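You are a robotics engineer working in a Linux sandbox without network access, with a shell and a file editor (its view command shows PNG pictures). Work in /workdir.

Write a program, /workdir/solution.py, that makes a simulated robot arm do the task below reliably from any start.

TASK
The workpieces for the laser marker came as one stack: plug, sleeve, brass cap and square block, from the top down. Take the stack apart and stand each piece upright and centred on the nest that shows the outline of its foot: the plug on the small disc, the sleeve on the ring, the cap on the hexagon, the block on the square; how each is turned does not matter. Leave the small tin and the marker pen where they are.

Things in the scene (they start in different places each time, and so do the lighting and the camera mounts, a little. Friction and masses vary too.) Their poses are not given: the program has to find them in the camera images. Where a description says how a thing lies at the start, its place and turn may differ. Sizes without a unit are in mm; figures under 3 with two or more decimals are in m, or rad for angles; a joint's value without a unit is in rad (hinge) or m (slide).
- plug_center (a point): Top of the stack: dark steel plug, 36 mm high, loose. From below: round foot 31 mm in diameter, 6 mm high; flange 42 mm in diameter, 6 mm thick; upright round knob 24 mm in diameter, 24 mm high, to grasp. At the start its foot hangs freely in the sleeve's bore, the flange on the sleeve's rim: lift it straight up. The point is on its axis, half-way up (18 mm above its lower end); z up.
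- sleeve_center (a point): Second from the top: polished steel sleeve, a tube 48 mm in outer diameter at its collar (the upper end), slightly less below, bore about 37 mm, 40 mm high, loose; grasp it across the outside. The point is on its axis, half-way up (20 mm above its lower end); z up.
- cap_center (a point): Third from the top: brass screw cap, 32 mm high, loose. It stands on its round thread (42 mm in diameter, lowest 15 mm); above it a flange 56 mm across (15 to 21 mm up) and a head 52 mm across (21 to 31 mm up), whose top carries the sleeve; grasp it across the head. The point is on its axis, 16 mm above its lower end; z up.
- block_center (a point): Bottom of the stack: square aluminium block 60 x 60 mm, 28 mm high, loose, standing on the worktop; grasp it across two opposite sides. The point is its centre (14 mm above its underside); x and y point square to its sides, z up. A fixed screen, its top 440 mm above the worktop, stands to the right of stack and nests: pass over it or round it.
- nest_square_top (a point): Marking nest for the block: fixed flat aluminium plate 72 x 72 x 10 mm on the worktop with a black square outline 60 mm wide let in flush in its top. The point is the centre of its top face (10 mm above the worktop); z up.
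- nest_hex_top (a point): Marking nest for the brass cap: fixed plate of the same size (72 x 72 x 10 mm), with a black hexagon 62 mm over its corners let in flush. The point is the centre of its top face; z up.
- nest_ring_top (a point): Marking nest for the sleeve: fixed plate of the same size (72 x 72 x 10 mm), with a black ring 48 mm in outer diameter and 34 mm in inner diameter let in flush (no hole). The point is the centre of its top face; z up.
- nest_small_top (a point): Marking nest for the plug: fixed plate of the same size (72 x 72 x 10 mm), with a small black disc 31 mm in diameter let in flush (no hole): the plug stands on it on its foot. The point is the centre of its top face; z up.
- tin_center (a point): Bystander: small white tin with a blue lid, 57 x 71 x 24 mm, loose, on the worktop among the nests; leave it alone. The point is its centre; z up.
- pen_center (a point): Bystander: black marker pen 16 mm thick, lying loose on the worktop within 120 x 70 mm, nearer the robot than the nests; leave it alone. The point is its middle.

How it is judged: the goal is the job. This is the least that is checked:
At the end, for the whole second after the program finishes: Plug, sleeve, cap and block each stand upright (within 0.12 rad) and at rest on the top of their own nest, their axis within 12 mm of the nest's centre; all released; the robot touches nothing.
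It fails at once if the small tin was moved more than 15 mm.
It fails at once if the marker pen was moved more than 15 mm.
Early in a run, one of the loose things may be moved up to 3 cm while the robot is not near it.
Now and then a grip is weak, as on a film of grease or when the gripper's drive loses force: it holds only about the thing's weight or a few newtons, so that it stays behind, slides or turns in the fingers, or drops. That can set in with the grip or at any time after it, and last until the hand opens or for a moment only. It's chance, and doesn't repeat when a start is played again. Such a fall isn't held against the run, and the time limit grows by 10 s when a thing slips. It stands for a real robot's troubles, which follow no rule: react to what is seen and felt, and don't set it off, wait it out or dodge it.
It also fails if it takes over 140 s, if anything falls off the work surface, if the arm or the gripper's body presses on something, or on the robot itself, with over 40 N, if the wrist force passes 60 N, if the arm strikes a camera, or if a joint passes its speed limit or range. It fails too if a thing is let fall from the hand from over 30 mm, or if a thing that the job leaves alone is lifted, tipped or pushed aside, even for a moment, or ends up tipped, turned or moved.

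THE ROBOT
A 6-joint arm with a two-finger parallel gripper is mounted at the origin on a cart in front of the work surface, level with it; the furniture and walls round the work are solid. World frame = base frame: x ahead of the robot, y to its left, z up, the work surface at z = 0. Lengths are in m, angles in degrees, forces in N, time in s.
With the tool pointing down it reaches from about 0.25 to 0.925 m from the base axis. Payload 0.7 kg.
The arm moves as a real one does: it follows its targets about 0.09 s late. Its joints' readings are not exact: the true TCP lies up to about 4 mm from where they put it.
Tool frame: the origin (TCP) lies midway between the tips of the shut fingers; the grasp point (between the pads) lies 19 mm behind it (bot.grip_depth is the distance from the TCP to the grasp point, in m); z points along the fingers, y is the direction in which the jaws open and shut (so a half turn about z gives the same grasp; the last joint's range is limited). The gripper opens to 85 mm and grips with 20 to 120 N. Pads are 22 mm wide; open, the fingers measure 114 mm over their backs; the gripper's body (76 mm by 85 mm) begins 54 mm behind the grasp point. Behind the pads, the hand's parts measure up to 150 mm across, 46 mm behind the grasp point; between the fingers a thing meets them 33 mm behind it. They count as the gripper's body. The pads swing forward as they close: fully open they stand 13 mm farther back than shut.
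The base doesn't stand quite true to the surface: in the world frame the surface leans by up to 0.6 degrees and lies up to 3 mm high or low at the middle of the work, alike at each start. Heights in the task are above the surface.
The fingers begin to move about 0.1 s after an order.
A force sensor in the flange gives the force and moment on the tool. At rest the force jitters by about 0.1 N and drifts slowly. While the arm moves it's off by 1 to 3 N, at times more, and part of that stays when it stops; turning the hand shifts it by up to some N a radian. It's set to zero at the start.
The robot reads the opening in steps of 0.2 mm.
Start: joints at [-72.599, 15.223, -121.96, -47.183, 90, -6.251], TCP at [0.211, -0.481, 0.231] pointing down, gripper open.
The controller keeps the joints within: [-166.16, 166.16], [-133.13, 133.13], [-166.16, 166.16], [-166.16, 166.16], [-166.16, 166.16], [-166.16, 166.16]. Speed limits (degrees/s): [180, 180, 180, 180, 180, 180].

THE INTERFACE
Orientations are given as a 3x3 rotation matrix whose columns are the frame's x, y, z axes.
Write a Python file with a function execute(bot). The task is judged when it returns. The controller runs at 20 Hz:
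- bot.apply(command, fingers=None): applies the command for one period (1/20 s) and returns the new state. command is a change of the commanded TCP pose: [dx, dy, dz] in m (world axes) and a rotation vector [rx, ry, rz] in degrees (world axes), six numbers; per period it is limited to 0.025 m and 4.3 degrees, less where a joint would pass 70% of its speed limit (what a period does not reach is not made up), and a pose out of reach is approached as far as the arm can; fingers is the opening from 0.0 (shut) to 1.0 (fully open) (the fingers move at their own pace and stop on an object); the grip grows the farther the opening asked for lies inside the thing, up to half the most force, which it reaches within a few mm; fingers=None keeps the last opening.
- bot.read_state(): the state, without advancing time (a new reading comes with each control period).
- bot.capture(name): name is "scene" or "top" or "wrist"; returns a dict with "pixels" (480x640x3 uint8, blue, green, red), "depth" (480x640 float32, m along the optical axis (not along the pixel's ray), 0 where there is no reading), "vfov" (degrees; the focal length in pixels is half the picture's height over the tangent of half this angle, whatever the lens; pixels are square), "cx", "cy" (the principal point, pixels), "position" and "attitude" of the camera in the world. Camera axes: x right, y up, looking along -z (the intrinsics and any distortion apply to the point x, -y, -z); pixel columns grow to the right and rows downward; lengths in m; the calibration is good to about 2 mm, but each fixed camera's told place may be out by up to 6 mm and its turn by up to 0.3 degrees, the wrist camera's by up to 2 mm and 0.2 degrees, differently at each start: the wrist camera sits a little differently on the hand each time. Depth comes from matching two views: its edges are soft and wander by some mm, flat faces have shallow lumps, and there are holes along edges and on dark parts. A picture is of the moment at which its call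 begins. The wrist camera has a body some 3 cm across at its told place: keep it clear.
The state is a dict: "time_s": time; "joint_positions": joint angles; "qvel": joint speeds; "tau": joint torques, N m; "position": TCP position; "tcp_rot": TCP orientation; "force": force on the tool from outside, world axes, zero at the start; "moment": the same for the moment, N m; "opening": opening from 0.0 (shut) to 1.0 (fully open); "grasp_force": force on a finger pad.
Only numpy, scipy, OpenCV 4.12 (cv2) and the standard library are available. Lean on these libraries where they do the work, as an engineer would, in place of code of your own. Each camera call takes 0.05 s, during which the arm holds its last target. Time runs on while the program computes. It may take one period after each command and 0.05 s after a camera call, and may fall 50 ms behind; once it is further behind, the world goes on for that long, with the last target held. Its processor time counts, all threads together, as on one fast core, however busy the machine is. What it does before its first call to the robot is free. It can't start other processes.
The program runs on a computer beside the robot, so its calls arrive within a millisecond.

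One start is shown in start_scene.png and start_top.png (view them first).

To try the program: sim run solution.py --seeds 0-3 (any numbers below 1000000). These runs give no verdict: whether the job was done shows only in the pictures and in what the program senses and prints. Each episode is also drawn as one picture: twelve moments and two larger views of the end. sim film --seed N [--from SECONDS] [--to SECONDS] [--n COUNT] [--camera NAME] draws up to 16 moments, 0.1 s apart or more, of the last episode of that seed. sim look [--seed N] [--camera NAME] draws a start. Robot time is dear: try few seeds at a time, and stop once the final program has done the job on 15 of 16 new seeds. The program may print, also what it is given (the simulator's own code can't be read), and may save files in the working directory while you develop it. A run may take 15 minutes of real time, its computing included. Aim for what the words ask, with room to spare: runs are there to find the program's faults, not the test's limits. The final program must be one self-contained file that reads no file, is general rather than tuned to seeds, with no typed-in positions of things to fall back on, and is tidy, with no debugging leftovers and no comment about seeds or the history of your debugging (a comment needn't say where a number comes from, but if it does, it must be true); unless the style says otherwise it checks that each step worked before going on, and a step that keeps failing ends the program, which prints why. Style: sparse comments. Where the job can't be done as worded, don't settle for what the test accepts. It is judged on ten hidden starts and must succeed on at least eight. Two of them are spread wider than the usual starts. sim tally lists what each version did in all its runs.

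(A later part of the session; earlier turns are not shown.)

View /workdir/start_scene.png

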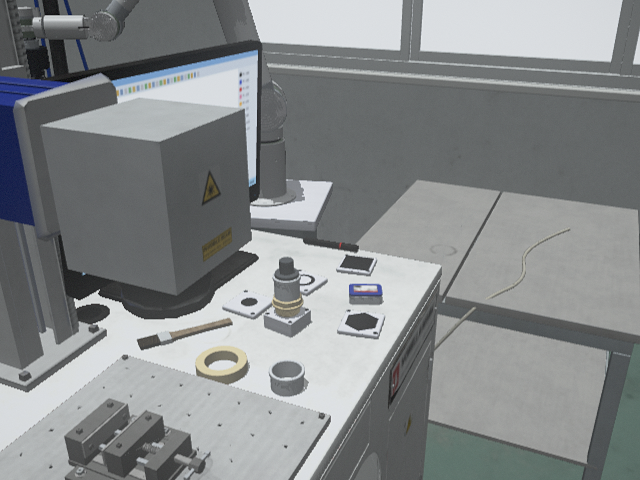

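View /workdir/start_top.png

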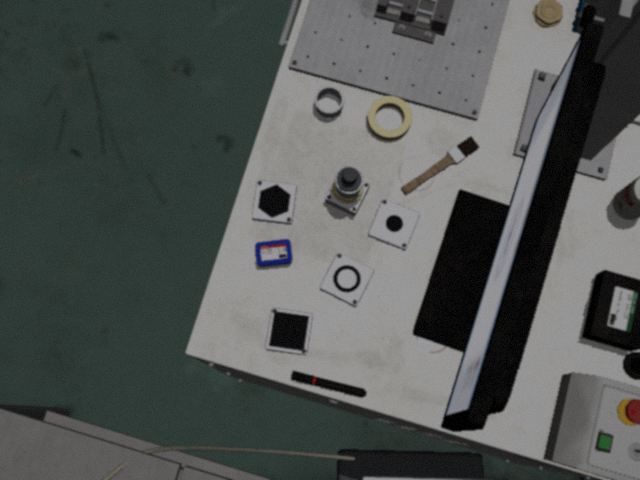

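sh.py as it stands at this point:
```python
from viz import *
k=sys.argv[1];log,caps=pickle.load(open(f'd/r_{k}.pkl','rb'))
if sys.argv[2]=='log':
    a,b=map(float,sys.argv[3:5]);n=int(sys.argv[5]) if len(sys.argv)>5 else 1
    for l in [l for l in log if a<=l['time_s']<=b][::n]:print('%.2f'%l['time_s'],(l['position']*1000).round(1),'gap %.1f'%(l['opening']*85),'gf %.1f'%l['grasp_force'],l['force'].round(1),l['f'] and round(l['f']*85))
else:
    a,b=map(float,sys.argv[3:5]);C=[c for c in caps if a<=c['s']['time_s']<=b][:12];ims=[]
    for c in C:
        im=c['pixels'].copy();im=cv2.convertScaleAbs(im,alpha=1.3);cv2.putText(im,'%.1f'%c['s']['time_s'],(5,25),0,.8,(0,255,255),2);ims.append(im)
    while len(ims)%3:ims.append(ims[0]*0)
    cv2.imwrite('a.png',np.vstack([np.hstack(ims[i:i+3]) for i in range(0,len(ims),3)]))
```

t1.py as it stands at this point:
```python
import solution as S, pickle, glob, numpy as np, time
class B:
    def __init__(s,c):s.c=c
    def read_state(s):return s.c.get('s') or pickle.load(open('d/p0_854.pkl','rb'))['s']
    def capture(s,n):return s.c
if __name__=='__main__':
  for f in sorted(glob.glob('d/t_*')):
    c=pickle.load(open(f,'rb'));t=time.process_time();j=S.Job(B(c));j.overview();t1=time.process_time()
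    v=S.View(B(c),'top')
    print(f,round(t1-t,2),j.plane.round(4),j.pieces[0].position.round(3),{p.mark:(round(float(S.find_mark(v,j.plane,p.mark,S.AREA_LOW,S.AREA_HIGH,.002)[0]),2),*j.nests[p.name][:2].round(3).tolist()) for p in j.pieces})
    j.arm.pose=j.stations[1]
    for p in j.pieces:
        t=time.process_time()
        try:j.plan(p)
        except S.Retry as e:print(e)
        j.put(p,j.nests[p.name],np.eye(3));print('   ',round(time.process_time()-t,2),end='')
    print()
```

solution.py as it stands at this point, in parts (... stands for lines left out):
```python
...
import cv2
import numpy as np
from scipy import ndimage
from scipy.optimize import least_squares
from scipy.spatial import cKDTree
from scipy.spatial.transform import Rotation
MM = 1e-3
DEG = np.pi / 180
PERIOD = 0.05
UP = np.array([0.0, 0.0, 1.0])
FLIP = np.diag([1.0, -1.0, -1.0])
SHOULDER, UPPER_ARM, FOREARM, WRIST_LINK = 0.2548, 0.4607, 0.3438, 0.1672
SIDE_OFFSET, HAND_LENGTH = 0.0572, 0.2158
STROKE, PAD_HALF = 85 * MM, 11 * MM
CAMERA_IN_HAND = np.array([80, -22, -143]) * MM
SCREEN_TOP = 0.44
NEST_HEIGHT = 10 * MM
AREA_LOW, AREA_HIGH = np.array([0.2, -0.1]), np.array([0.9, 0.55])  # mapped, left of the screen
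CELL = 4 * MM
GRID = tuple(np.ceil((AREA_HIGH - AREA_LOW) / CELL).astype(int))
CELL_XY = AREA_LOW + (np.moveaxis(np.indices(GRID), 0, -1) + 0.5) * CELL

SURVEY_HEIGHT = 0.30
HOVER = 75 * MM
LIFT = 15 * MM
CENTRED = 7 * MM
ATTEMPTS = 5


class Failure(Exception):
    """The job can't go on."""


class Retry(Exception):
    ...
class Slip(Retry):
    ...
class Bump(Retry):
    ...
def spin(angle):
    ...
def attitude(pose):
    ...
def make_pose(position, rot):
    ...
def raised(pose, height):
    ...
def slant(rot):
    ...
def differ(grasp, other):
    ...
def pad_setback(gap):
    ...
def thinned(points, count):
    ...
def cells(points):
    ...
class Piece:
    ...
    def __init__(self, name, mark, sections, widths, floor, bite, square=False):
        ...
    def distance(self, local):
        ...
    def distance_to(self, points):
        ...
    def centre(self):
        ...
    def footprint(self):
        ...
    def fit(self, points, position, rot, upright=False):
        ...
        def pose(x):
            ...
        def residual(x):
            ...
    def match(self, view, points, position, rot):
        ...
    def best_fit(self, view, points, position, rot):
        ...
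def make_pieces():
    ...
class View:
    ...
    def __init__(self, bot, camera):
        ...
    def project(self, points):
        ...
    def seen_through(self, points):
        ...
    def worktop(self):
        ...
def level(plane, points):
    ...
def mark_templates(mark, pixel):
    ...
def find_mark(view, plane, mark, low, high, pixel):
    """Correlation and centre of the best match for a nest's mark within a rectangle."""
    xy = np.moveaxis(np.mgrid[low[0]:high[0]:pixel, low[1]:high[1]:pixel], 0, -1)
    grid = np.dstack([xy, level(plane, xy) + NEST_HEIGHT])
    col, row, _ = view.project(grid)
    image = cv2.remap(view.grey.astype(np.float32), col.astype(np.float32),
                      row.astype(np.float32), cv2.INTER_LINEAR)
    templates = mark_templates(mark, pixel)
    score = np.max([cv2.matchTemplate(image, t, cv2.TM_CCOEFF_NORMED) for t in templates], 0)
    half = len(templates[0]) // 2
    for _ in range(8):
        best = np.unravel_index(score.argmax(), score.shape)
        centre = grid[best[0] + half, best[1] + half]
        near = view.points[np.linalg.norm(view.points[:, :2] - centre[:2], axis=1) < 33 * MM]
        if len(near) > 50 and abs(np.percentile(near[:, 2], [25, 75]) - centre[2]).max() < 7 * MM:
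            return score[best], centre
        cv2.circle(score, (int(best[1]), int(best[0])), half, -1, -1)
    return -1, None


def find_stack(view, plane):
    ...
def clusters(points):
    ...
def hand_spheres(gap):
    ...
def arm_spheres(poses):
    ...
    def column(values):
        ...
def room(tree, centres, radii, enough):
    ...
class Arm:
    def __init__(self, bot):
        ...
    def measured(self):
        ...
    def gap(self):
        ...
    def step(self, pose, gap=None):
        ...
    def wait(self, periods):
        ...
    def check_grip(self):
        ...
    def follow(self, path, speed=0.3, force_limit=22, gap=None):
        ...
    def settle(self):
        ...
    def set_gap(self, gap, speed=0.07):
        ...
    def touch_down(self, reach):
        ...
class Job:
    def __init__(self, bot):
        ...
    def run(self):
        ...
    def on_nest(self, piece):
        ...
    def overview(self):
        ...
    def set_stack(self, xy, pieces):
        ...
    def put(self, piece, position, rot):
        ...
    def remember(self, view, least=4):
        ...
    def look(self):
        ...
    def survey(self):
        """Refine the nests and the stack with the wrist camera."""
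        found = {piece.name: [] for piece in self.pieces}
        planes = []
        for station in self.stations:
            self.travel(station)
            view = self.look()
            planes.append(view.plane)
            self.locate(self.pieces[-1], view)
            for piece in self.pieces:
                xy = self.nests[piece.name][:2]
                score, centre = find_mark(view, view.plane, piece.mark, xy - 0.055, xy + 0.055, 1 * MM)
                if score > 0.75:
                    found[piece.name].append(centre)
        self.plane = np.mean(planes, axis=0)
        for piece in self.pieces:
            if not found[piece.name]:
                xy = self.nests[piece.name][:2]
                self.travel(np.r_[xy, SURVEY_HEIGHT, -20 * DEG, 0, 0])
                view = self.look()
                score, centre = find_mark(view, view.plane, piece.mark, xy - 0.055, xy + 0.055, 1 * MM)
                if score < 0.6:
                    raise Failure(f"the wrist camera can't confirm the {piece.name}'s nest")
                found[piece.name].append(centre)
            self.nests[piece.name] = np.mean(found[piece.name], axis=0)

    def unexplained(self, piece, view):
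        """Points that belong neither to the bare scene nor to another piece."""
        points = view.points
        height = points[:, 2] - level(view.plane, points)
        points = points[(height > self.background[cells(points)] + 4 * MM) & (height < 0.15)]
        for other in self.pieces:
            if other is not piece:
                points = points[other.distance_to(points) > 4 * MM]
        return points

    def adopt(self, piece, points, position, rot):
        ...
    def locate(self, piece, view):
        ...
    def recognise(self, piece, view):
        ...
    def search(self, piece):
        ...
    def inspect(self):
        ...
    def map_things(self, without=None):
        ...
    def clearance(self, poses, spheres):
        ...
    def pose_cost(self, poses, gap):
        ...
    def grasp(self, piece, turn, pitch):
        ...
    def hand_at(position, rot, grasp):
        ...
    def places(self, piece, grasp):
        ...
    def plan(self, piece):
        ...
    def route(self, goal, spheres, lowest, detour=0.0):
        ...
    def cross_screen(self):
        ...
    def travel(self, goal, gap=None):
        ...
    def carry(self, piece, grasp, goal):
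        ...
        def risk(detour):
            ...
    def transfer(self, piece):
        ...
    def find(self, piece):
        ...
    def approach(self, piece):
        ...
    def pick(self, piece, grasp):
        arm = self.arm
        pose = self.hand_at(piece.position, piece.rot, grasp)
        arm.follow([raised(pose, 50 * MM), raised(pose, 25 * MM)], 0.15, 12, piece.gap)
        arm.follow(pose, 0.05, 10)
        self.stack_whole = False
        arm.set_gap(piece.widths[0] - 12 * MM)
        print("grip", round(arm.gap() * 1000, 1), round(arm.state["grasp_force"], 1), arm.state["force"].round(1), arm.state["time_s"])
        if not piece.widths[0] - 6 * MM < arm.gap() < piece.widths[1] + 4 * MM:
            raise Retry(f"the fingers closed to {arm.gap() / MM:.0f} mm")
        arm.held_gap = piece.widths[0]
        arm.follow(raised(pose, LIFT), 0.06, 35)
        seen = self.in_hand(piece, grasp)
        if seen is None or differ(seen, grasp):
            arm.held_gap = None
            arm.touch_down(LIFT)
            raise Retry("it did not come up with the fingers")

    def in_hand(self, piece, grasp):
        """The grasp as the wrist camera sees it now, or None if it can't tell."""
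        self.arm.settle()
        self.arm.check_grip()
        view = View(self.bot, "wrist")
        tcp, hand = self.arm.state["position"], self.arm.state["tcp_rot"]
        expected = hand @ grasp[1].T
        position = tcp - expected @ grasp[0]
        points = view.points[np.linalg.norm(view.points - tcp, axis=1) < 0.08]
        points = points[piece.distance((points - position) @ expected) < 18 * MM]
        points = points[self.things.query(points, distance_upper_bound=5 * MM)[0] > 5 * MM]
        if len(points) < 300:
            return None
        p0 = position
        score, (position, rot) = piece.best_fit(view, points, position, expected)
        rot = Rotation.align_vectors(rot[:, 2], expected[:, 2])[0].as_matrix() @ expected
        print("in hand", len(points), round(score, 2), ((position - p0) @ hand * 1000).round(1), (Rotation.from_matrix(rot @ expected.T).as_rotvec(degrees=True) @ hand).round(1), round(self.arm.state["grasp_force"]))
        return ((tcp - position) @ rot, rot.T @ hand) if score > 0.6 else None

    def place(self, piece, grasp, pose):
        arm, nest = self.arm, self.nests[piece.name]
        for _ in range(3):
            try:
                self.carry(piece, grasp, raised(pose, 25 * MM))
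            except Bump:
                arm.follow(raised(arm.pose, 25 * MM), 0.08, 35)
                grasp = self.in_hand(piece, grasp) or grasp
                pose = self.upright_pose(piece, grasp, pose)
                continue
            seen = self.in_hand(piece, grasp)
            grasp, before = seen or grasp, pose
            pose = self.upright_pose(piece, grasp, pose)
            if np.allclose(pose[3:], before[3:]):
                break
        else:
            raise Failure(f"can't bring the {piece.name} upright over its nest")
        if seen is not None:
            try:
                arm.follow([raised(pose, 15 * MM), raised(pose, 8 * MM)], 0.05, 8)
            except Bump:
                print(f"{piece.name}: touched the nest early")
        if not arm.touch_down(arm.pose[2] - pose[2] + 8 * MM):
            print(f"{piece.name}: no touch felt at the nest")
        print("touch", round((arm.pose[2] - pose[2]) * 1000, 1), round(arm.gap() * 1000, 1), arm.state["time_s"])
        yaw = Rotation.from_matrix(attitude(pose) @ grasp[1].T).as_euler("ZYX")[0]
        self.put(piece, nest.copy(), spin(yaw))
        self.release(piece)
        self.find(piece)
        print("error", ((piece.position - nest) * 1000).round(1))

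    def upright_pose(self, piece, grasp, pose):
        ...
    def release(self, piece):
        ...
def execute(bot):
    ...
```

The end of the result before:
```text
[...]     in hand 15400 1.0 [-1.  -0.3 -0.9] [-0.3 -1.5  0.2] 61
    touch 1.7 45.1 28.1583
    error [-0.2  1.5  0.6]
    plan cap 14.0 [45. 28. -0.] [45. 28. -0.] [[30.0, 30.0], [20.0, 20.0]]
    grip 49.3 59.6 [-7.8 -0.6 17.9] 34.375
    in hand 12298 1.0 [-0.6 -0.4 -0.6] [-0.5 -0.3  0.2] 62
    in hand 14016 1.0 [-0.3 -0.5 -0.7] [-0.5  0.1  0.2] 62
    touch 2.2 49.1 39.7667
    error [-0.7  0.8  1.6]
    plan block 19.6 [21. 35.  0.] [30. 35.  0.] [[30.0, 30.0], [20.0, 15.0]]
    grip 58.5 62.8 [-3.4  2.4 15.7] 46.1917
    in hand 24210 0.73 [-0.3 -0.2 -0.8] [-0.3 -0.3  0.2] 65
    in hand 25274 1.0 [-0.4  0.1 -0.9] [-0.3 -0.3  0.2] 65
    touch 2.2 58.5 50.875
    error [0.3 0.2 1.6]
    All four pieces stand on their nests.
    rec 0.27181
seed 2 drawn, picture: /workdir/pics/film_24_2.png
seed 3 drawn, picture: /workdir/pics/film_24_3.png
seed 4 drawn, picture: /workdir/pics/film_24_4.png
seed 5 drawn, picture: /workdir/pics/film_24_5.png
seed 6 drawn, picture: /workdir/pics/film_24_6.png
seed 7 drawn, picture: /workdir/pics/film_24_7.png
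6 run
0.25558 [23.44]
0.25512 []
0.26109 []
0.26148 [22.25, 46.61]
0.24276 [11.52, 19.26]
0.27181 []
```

```bash
cd /workdir; python3 sh.py 0.25558 log 23.2 25.5 2; echo;python3 sh.py 0.26148 log 22 23 2; echo; python3 sh.py 0.24276 log 11.3 14.4 3; python3 sh.py 0.25512 im 1 12
```

View /workdir/a.png

```text
23.24 [565.4 311.3  72.6] gap 45.3 gf 60.4 [-2.7  2.1  5.6] 34
23.34 [565.4 311.3  72.5] gap 45.3 gf 60.5 [-2.1  2.4  5.4] 34
23.44 [565.3 311.3  72.5] gap 46.5 gf 11.4 [-1.9  2.1  0.4] None
23.54 [565.3 311.3  72.4] gap 46.7 gf 7.4 [-1.8  2.1  0. ] None
23.64 [565.2 311.2  72.4] gap 46.7 gf 7.2 [-1.5  2.1  0.3] None
23.74 [563.9 310.6  72.2] gap 46.7 gf 7.1 [-1.   2.6 -0.8] None
23.84 [562.9 310.1  75.4] gap 46.7 gf 6.7 [-0.9  1.4 -0.5] None
23.94 [562.5 309.9  80.4] gap 46.7 gf 6.3 [-1.7  1.5 -1.5] None
24.04 [563.5 310.4  84.7] gap 46.7 gf 5.9 [-1.7  1.8 -1.3] None
24.14 [564.2 310.8  86.6] gap 46.5 gf 6.9 [-0.6  2.5 -0.6] None
24.24 [564.4 310.9  86.9] gap 46.5 gf 7.3 [-0.9  2.5 -1.1] None
24.34 [564.7 311.   87. ] gap 46.5 gf 7.3 [-1.3  1.8 -1.1] None
24.54 [564.9 311.1  87.2] gap 46.5 gf 7.3 [-1.1  2.  -0.9] None
24.64 [565.  311.1  87.3] gap 46.5 gf 7.3 [-1.1  1.8 -0.8] None
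24.74 [565.  311.1  87.2] gap 46.5 gf 7.3 [-1.1  1.9 -0.8] None
24.84 [565.  311.1  87.2] gap 46.5 gf 7.3 [-1.2  1.9 -1.1] None
24.94 [565.7 311.4  87.6] gap 46.5 gf 7.3 [-0.9  2.4 -1.6] None
25.04 [566.3 311.7  87.4] gap 46.5 gf 7.5 [-1.7  2.4 -0.3] None
25.14 [566.5 311.8  85.7] gap 46.5 gf 8.1 [-0.9  3.   0.1] None
25.24 [566.5 311.8  83.9] gap 46.5 gf 8.4 [-1.   2.4  0.2] None
25.34 [566.6 311.9  82.4] gap 46.5 gf 8.6 [-1.6  1.7 -0.4] None
25.44 [566.6 311.9  81.1] gap 46.5 gf 8.6 [-1.8  2.6  0.6] None

22.00 [673.1 246.6  69.3] gap 45.1 gf 60.5 [-1.  -5.4  5.3] 34
22.10 [673.1 246.6  69.3] gap 45.1 gf 60.5 [-0.8 -5.2  5.1] 34
22.20 [673.1 246.6  69.2] gap 45.1 gf 60.6 [-0.4 -4.5  2.2] None
22.30 [673.  246.6  69.2] gap 45.6 gf 34.8 [-0.4 -4.   0.4] None
22.40 [672.8 246.6  69.1] gap 45.6 gf 34.0 [-0.6 -4.   2.4] None
22.50 [671.9 246.3  68.8] gap 45.6 gf 33.9 [-1.1 -5.2  1.1] None
22.60 [670.9 246.   71.4] gap 45.6 gf 33.3 [-1.  -5.  -0.7] None
22.70 [670.9 246.   76.8] gap 45.6 gf 33.3 [-0.7 -4.1 -1.1] None
22.80 [671.  246.1  80.8] gap 45.6 gf 33.3 [-1.  -4.8 -0.7] None
22.90 [671.  246.1  82.3] gap 45.6 gf 33.3 [-0.9 -5.  -1.4] None
23.00 [671.2 246.1  82.6] gap 45.6 gf 33.3 [-0.7 -5.  -2.1] None

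11.32 [633.7 238.1 112.8] gap 21.6 gf 58.6 [-7.4 -3.2  6.7] 12
11.47 [633.8 237.8 112.8] gap 21.6 gf 58.6 [-7.5 -3.2  7.1] 12
11.62 [633.8 237.6 112.7] gap 23.3 gf 8.0 [-6.9 -4.   3.1] 12
11.77 [633.8 237.5 112.7] gap 23.5 gf 7.8 [-6.5 -3.7  3.2] 12
11.92 [633.8 237.5 112.7] gap 23.5 gf 7.8 [-6.7 -4.   3.4] None
12.07 [633.7 237.5 112.7] gap 23.5 gf 7.7 [-7.1 -4.1  3.4] None
12.22 [630.9 236.5 114.1] gap 23.5 gf 7.3 [-7. -4.  1.] None
12.37 [632.4 237.  122.7] gap 23.3 gf 4.2 [-5.7 -5.1  2.6] None
12.52 [633.3 237.4 126.9] gap 22.8 gf 7.7 [-6.2 -4.6  1.4] None
12.67 [633.4 237.4 127.2] gap 22.5 gf 7.7 [-6.4 -5.   1.1] None
12.87 [633.6 237.5 127.4] gap 22.5 gf 7.7 [-6.5 -4.3  0.8] None
13.02 [633.7 237.5 127.4] gap 22.5 gf 7.7 [-6.  -4.2  0.6] None
13.17 [633.7 237.5 127.4] gap 22.5 gf 7.7 [-6.  -4.5  0.9] None
13.32 [634.3 237.7 127.5] gap 22.5 gf 7.7 [-6.5 -5.   0.1] None
13.47 [635.4 238.1 127.7] gap 22.5 gf 7.7 [-7.  -4.4  0.9] None
13.62 [635.6 238.2 126.2] gap 22.3 gf 10.8 [-6.7 -4.3  2.9] None
13.77 [634.6 237.8 122.5] gap 23.0 gf 8.7 [-6.1 -3.8  4. ] None
13.92 [634.1 237.6 119.7] gap 23.3 gf 7.8 [-6.3 -4.8  2.7] None
14.07 [633.9 237.6 117.8] gap 23.3 gf 7.8 [-6.2 -4.3  3.2] None
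14.22 [633.8 237.5 116.2] gap 23.3 gf 7.8 [-6.4 -3.7  3.7] None
14.37 [633.8 237.5 114.6] gap 23.3 gf 7.8 [-5.7 -4.2  3.8] None
```

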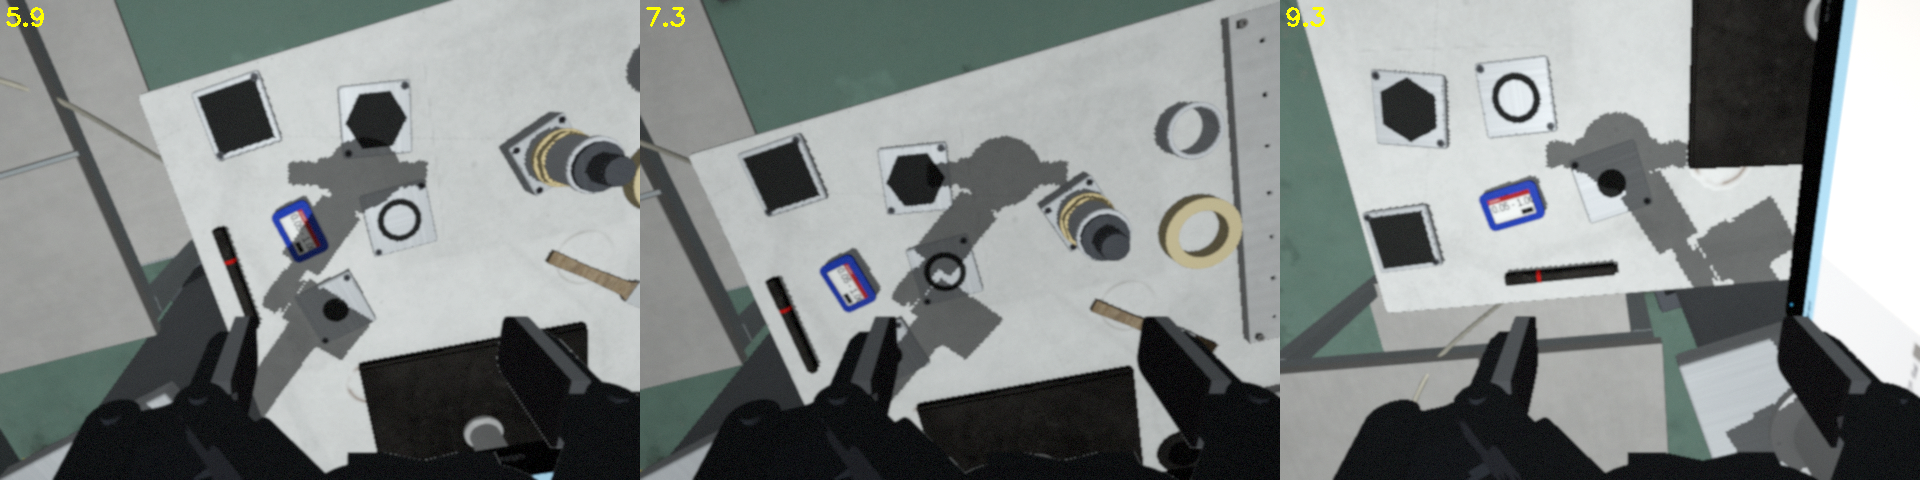

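```bash
cd /workdir; python3 - <<'E'
s=open('solution.py').read()
def rep(a,b):
    global s
    assert s.count(a)==1,a
    s=s.replace(a,b)
rep("""    image = cv2.remap(view.grey.astype(np.float32), col.astype(np.float32),
                      row.astype(np.float32), cv2.INTER_LINEAR)
""","""    image = cv2.remap(view.grey.astype(np.float32), col.astype(np.float32),
                      row.astype(np.float32), cv2.INTER_LINEAR)
    image = np.minimum(image, 0.6 * np.percentile(image, 90))  # flattens shadows
""")
i=s.index("        found = {piece.name: [] for");j=s.index("    def unexplained(")
s=s[:i]+'''        found = {piece.name: [] for piece in self.pieces}
        planes = []
        for station in self.stations:
            self.travel(station)
            view = self.look()
            planes.append(view.plane)
            self.locate(self.pieces[-1], view)
            for piece in self.pieces:
                xy = self.nests[piece.name][:2]
                score, centre = find_mark(view, view.plane, piece.mark, xy - 0.055, xy + 0.055, 1 * MM)
                if score > 0.75:
                    found[piece.name].append(centre)
        self.plane = np.mean(planes, axis=0)
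        refined = {name: np.mean(centres, axis=0) for name, centres in found.items() if centres}
        if len(refined) < 2:
            raise Failure("the wrist camera can't confirm the nests")
        top_error = np.median([self.nests[name] - refined[name] for name in refined], axis=0)
        print("top error", (top_error * 1000).round(1), [len(c) for c in found.values()], [((self.nests[n] - refined[n] - top_error) * 1000).round().tolist() for n in refined])
        self.nests = {name: refined.get(name, centre - top_error) for name, centre in self.nests.items()}
        self.tall = cKDTree(self.tall.data - top_error)

'''+s[j:]
rep("""        arm.held_gap = piece.widths[0]
        arm.follow(raised(pose, LIFT), 0.06, 35)
        seen = self.in_hand(piece, grasp)
        if seen is None or differ(seen, grasp):
            arm.held_gap = None
            arm.touch_down(LIFT)
            raise Retry("it did not come up with the fingers")
""","""        if arm.state["grasp_force"] < FIRM_GRIP:
            raise Retry("the grip is weak")
        arm.held_gap = piece.widths[0]
        arm.follow(raised(pose, LIFT), 0.06, 35)
        seen = self.in_hand(piece, grasp)
        if seen is None or differ(seen, grasp) or arm.state["grasp_force"] < FIRM_GRIP:
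            arm.held_gap = None
            arm.touch_down(LIFT)
            raise Retry("the grip did not hold on lifting")
""")
rep("ATTEMPTS = 5","FIRM_GRIP = 20\nATTEMPTS = 6")
i=s.index("        points = view.points[np.linalg.norm(view.points - tcp");j=s.index("        rot = Rotation.align_vectors")
s=s[:i]+'''        local = (view.points - tcp) @ hand
        points = view.points[(np.linalg.norm(local, axis=1) < 0.065) & (abs(local[:, 1]) < piece.radius + 5 * MM)]
        points = thinned(points[points[:, 2] > level(self.plane, points) + 7 * MM], 3000)
        points = points[self.things.query(points, distance_upper_bound=6 * MM)[0] > 6 * MM]
        if len(points) < 300:
            return None
        p0 = position
        best = piece.best_fit(view, points, position, expected)
        for angle in (0, 25, -25, 50, -50):
            if best[0] < 0.85:
                turn = Rotation.from_rotvec(angle * DEG * hand[:, 1]).as_matrix()
                fit = piece.fit(points, tcp + turn @ (position - tcp) - 12 * MM * UP, turn @ expected)
                best = max(best, (piece.match(view, points, *fit), fit), key=lambda option: option[0])
        score, (position, rot) = best
'''+s[j:]
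rep("self.carry(piece, grasp, raised(pose, 25 * MM))","self.carry(piece, grasp, raised(pose, 18 * MM))")
rep("arm.follow([raised(pose, 15 * MM), raised(pose, 8 * MM)], 0.05, 8)","arm.follow(raised(pose, 8 * MM), 0.04, 8)")
open('solution.py','w').write(s)
E
cat > inj.py <<'E'

_carry=Job.carry
_done=set()
def _c(self,piece,grasp,goal):
    arm=self.arm
    if piece.name in DROP and piece.name not in _done:
        _done.add(piece.name);step=arm.step;n=[0]
        def st(pose,gap=None):
            if n[0]==0 and np.linalg.norm(pose[:2]-goal[:2])<DROP[piece.name]:n[0]=1;print('INJECT',piece.name,arm.state['time_s'])
            if n[0]:
                n[0]+=1;gap=piece.widths[1]+.002 if n[0]<8 else piece.widths[0]-.012
                if n[0]==8:arm.step=step
            step(pose,gap)
        arm.step=st
    return _carry(self,piece,grasp,goal)
Job.carry=_c
E
cat > goi.sh <<'E'
(cat solution.py; echo "DROP=$2"; cat inj.py rec.py) > dev.py; sim run dev.py --seeds $1
E
cat > t3.py <<'E'
import solution as S, pickle, numpy as np, glob
from t1 import B
for f in sorted(glob.glob('d/r_*')):
    log,caps=pickle.load(open(f,'rb'));j=S.Job(B(caps[0]));j.overview();o=[]
    v=S.View(B(caps[0]),'top');o.append([round(float(S.find_mark(v,j.plane,p.mark,S.AREA_LOW,S.AREA_HIGH,.002)[0]),2) for p in j.pieces])
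    for c in caps[1:3]:
        v=S.View(B(c),'wrist');pl=v.worktop()
        o.append([round(float(S.find_mark(v,pl,p.mark,j.nests[p.name][:2]-.055,j.nests[p.name][:2]+.055,.001)[0]),2) for p in j.pieces])
    print(f,o)
E
python3 t3.py; python3 t1.py | grep pkl | cut -c1-230; sh goi.sh 3 "dict(plug=.065,sleeve=.065,cap=.065)" | cut -c1-170
```

```text
d/r_0.24276.pkl [[0.9, 0.82, 0.94, 0.91], [0.92, 0.85, 0.52, 0.93], [0.41, 0.85, 0.96, 0.96]]
d/r_0.25512.pkl [[0.9, 0.84, 0.95, 0.92], [0.83, 0.79, 0.93, 0.93], [0.43, 0.78, 0.94, 0.93]]
d/r_0.25558.pkl [[0.91, 0.93, 0.96, 0.94], [0.93, 0.9, 0.95, 0.95], [0.93, 0.9, 0.95, 0.95]]
d/r_0.25980.pkl [[0.91, 0.89, 0.95, 0.95], [0.33, 0.88, 0.96, 0.95], [0.93, 0.89, 0.96, 0.95]]
d/r_0.26109.pkl [[0.92, 0.86, 0.94, 0.93], [0.93, 0.23, 0.95, 0.94], [0.93, 0.88, 0.95, 0.94]]
d/r_0.26148.pkl [[0.91, 0.87, 0.95, 0.94], [0.93, 0.93, 0.95, 0.98], [0.9, 0.87, 0.94, 0.96]]
d/r_0.26291.pkl [[0.93, 0.87, 0.95, 0.94], [0.93, 0.85, 0.94, 0.92], [0.97, 0.84, 0.95, 0.93]]
d/r_0.27181.pkl [[0.91, 0.89, 0.94, 0.94], [0.94, 0.88, 0.95, 0.96], [0.97, 0.84, 0.95, 0.95]]
d/t_0.24276.pkl 0.59 [ 0.0043 -0.0116 -0.0001] [0.641 0.237 0.093] {'disc': (0.9, 0.396, 0.15), 'ring': (0.82, 0.558, 0.126), 'hexagon': (0.94, 0.604, 0.346), 'square': (0.91, 0.496, 0.26)}
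d/t_0.24731.pkl 0.5 [ 0.0099 -0.0083 -0.0012] [0.583 0.203 0.096] {'disc': (0.89, 0.43, 0.314), 'ring': (0.79, 0.684, 0.188), 'hexagon': (0.92, 0.466, 0.168), 'square': (0.92, 0.564, 0.33)}
d/t_0.25376.pkl 0.49 [ 0.0079 -0.0029 -0.008 ] [0.491 0.233 0.088] {'disc': (0.91, 0.68, 0.178), 'ring': (0.87, 0.484, 0.374), 'hexagon': (0.94, 0.61, 0.334), 'square': (0.93, 0.398, 0.286)}
d/t_0.25512.pkl 0.66 [ 0.0041 -0.0094  0.0009] [0.668 0.208 0.095] {'disc': (0.9, 0.4, 0.154), 'ring': (0.84, 0.512, 0.214), 'hexagon': (0.95, 0.54, 0.318), 'square': (0.91, 0.42, 0.392)}
d/t_0.25558.pkl 0.8 [ 0.0068 -0.0055 -0.0009] [0.581 0.314 0.094] {'disc': (0.91, 0.384, 0.366), 'ring': (0.93, 0.488, 0.212), 'hexagon': (0.96, 0.384, 0.254), 'square': (0.94, 0.66, 0.226)}
d/t_0.25667.pkl 0.5 [ 0.0029 -0.0087  0.001 ] [0.46  0.38  0.092] {'disc': (0.9, 0.37, 0.274), 'ring': (0.87, 0.582, 0.136), 'hexagon': (0.93, 0.494, 0.226), 'square': (0.92, 0.68, 0.254)}
d/t_0.25778.pkl 0.49 [ 0.0046 -0.0036 -0.0059] [0.505 0.229 0.089] {'disc': (0.89, 0.402, 0.244), 'ring': (0.83, 0.444, 0.38), 'hexagon': (0.93, 0.524, 0.126), 'square': (0.92, 0.62, 0.236)}
d/t_0.25980.pkl 0.56 [ 0.0015 -0.008  -0.0048] [0.549 0.084 0.088] {'disc': (0.91, 0.598, 0.328), 'ring': (0.88, 0.63, 0.202), 'hexagon': (0.95, 0.404, 0.358), 'square': (0.95, 0.47, 0.252)}
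d/t_0.26109.pkl 0.51 [ 0.002  -0.0069 -0.0035] [0.644 0.22  0.089] {'disc': (0.92, 0.354, 0.328), 'ring': (0.86, 0.61, 0.33), 'hexagon': (0.94, 0.48, 0.29), 'square': (0.93, 0.5, 0.166)}
d/t_0.26148.pkl 0.5 [ 0.005  -0.006  -0.0134] [0.674 0.242 0.081] {'disc': (0.91, 0.554, 0.246), 'ring': (0.87, 0.456, 0.324), 'hexagon': (0.95, 0.55, 0.128), 'square': (0.94, 0.39, 0.216)}
d/t_0.26788.pkl 0.5 [ 0.0014 -0.0073  0.0063] [0.636 0.209 0.099] {'disc': (0.91, 0.494, 0.126), 'ring': (0.87, 0.542, 0.252), 'hexagon': (0.94, 0.426, 0.262), 'square': (0.92, 0.482, 0.364)}
d/t_0.27181.pkl 0.5 [ 0.0111 -0.0077 -0.0079] [0.482 0.154 0.089] {'disc': (0.91, 0.622, 0.284), 'ring': (0.89, 0.39, 0.262), 'hexagon': (0.94, 0.454, 0.374), 'square': (0.94, 0.612, 0.176)}
seed 3: stopped at 94.07 s: the program stopped with an error, or used up its computing time (94.07 s, 4.32 s of it while the program computed)
  peaks (forces smoothed over 0.04 s; joint_speed as a share of its limit): {'wrist_N': 26.27, 'joint_speed': 0.58}
  printed:
    Traceback (most recent call last):
      File "/workdir/dev.py", line 959, in execute
        _pk.dump((r.log,r.caps),open(f'/workdir/d/r_{k}.pkl','wb'))
        ~~~~~~~~^^^^^^^^^^^^^^^^^^^^^^^^^^^^^^^^^^^^^^^^^^^^^^^^^^^
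    OSError: [Errno 27] File too large
    locate block 1781 0.99 [666.7 209.9  -2.4] 1.3
    locate block 944 0.98 [667.1 209.6  -2.2] 0.8
    top error [ 5.  -3.8  2.5] [1, 2, 2, 2] [[0.0, 1.0, -0.0], [-1.0, -0.0, 0.0], [1.0, -1.0, 0.0], [0.0, 0.0, -1.0]]
    plan plug 17.9 [45. 35.  0.] [45. 35.  0.] [[30.0, 30.0], [15.0, 20.0]]
    locate plug 5028 1.0 [667.  211.1  92.3] 1.3
    grip 21.6 58.6 [-2.9 -0.4  2.9] 11.5667
    in hand 726 1.0 [-1.4  0.3 -0.4] [-0.3 -1.7  0.2] 59
    carry 0.0 176 176 160 124 96 60 48 48 48 48 48
    INJECT plug 14.8833
    plug: it slipped out of the fingers 15.3833
    locate sleeve few 0
    locate cap few 0
    locate block few 108
    recognise plug 1.07 [462.3 161.1  -2.2] 0.0
    plan plug 17.6 [45. 35.  0.] [45. 35.  0.] [[30.0, 30.0], [16.0, 20.0]]
    locate plug 5148 1.0 [ 4.628e+02  1.612e+02 -1.000e-01] 0.6
    grip 21.6 58.9 [-4.9  1.8 17.1] 23.85
    in hand 1417 0.94 [-1.   0.1 -0.8] [-0.3 -1.1  0.2] 59
    carry 0.0 78 78 66 48
    in hand 2174 0.55 [-0.5  0.2 -0.6] [-0.3 -0.5  0.2] 59
    touch 1.2 21.6 28.6667
    locate plug 5260 1.0 [394.5 157.2   9.9] 1.0
    error [-0.4  0.5  1.2]
    plan sleeve 3.5 [45.  7. -0.] [45.  7. -0.] [[30.0, 30.0], [20.0, 20.0]]
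    locate sleeve 5024 1.0 [665.1 209.2  58. ] 0.9
    grip 45.3 60.3 [-3.9 -1.   5.4] 35.2333
    in hand 1048 1.0 [ 0.4  0.1 -0.8] [-0.1 -0.1  0. ] 61
    carry 0.0 128 128 128 110 74 40 40
    INJECT sleeve 37.4333
    sleeve: it slipped out of the fingers 37.9333
    locate plug 762 0.97 [394.1 155.7   8.4] 1.2
    locate cap 3250 0.98 [667.8 209.6  26.1] 0.6
    locate block 1563 0.99 [666.4 210.4  -2. ] 0.5
    recognise sleeve 1.01 [ 4.894e+02  2.894e+02 -3.000e-01] 14.7
    plan sleeve 4.6 [55. -8. -0.] [45.  7. -0.] [[30.0, 30.0], [15.0, 20.0]]
    locate sleeve 5226 0.97 [490.2 288.2   2.6] 14.7
    grip 43.0 61.1 [-3.6 -1.4  4. ] 45.8833
    in hand 1014 1.0 [ 0.9  0.6 -0.9] [-0.4  1.2  0. ] 61
    carry 0.0 79 76 76 63
    in hand 2760 0.7 [ 0.8  0.3 -0.4] [ 0.1  0.7 -0. ] 61
    touch 0.7 43.0 50.5083
    locate sleeve 4698 0.97 [508.6 218.    8.2] 0.4
    error [ 0.  -0.1  0.1]
    plan cap 1.2 [45.  0.  0.] [45.  0.  0.] [[27.0, 30.0], [18.0, 19.0]]
    locate cap 7741 1.0 [666.3 208.8  27.5] 0.7
    grip 49.6 61.4 [-4.2 -1.2  7.4] 56.7083
    in hand 2388 1.0 [ 0.3  0.5 -0.7] [-0.4 -0.1  0. ] 62
    carry 0.0 80 80 80 64 32 32 32 32
    INJECT cap 59.0417
    cap: it slipped out of the fingers 60.1417
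    locate plug 845 1.0 [392.8 154.9   9.1] 1.3
    locate sleeve 1327 0.54 [508.2 218.1   9.2] 2.1
    locate block 4049 0.99 [666.8 210.   -1.9] 0.1
    recognise cap 1.0 [576.  295.8  17.4] 79.3
    plan cap 26.7 [-42.  16.   0.] [-45. -63.  -0.] [[30.0, 30.0], [19.0, 18.0]]
    locate cap 7850 1.0 [578.  297.3  17.9] 75.4
    grip 49.3 60.6 [-1.1  0.3  7.2] 68.8167
    in hand 1811 1.0 [ 0.4  0.5 -0.4] [-0.2  0.6 -0.5] 62
    carry 0.0 83 86 86 82 69 65 45
    in hand 2772 1.0 [ 0.4  0.5 -0.4] [-0.3  0.5 -0.6] 62
    touch -0.8 49.3 74.1
    locate cap 7212 1.0 [532.7 323.5   6.7] 0.4
    error [-1.6  0.6 -0.6]
    plan block 9.8 [97.  7.  0.] [90.  7.  0.] [[30.0, 30.0], [20.0, 18.0]]
    locate block 14454 1.0 [ 6.670e+02  2.088e+02 -4.000e-01] 0.5
    grip 58.5 65.7 [-3.6 -1.8  4.7] 82.0667
    in hand 2908 1.0 [-0.3  0.7 -0.5] [ 0.1 -0.6 -0. ] 65
    carry -0.02 49 50 51 52 61 62 63 64 64 56 34 27
    in hand 2675 1.0 [-0.2 -0.  -0.5] [ 0.  -0.6 -0. ] 65
    touch 2.2 58.5 87.7667
    locate block 14103 1.0 [415.1 395.4   7.7] 0.5
    error [ 0.1 -0.   0.8]
    locate plug 702 0.99 [395.3 155.7   7.9] 1.0
    locate sleeve 1023 0.25 [508.2 217.3  11.7] 2.6
    locate cap 2326 0.98 [533.4 321.5   7.1] 0.8
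    locate block 3856 0.98 [412.7 395.3   6.6] 0.4
    locate sleeve 1092 0.42 [507.9 217.6  11.2] 2.8
    locate plug 879 1.0 [393.6 156.2   8.5] 0.8
    locate cap 2720 0.94 [529.8 322.8   7.5] 0.3
    locate block 4731 0.99 [410.8 397.5   6.9] 0.4
    recognise sleeve 1.01 [507.9 218.1   4.3] 0.0
    All four pieces stand on their nests.
    rec 0.25512
seed 3 drawn, picture: /workdir/pics/film_25_3.png
1 run
```

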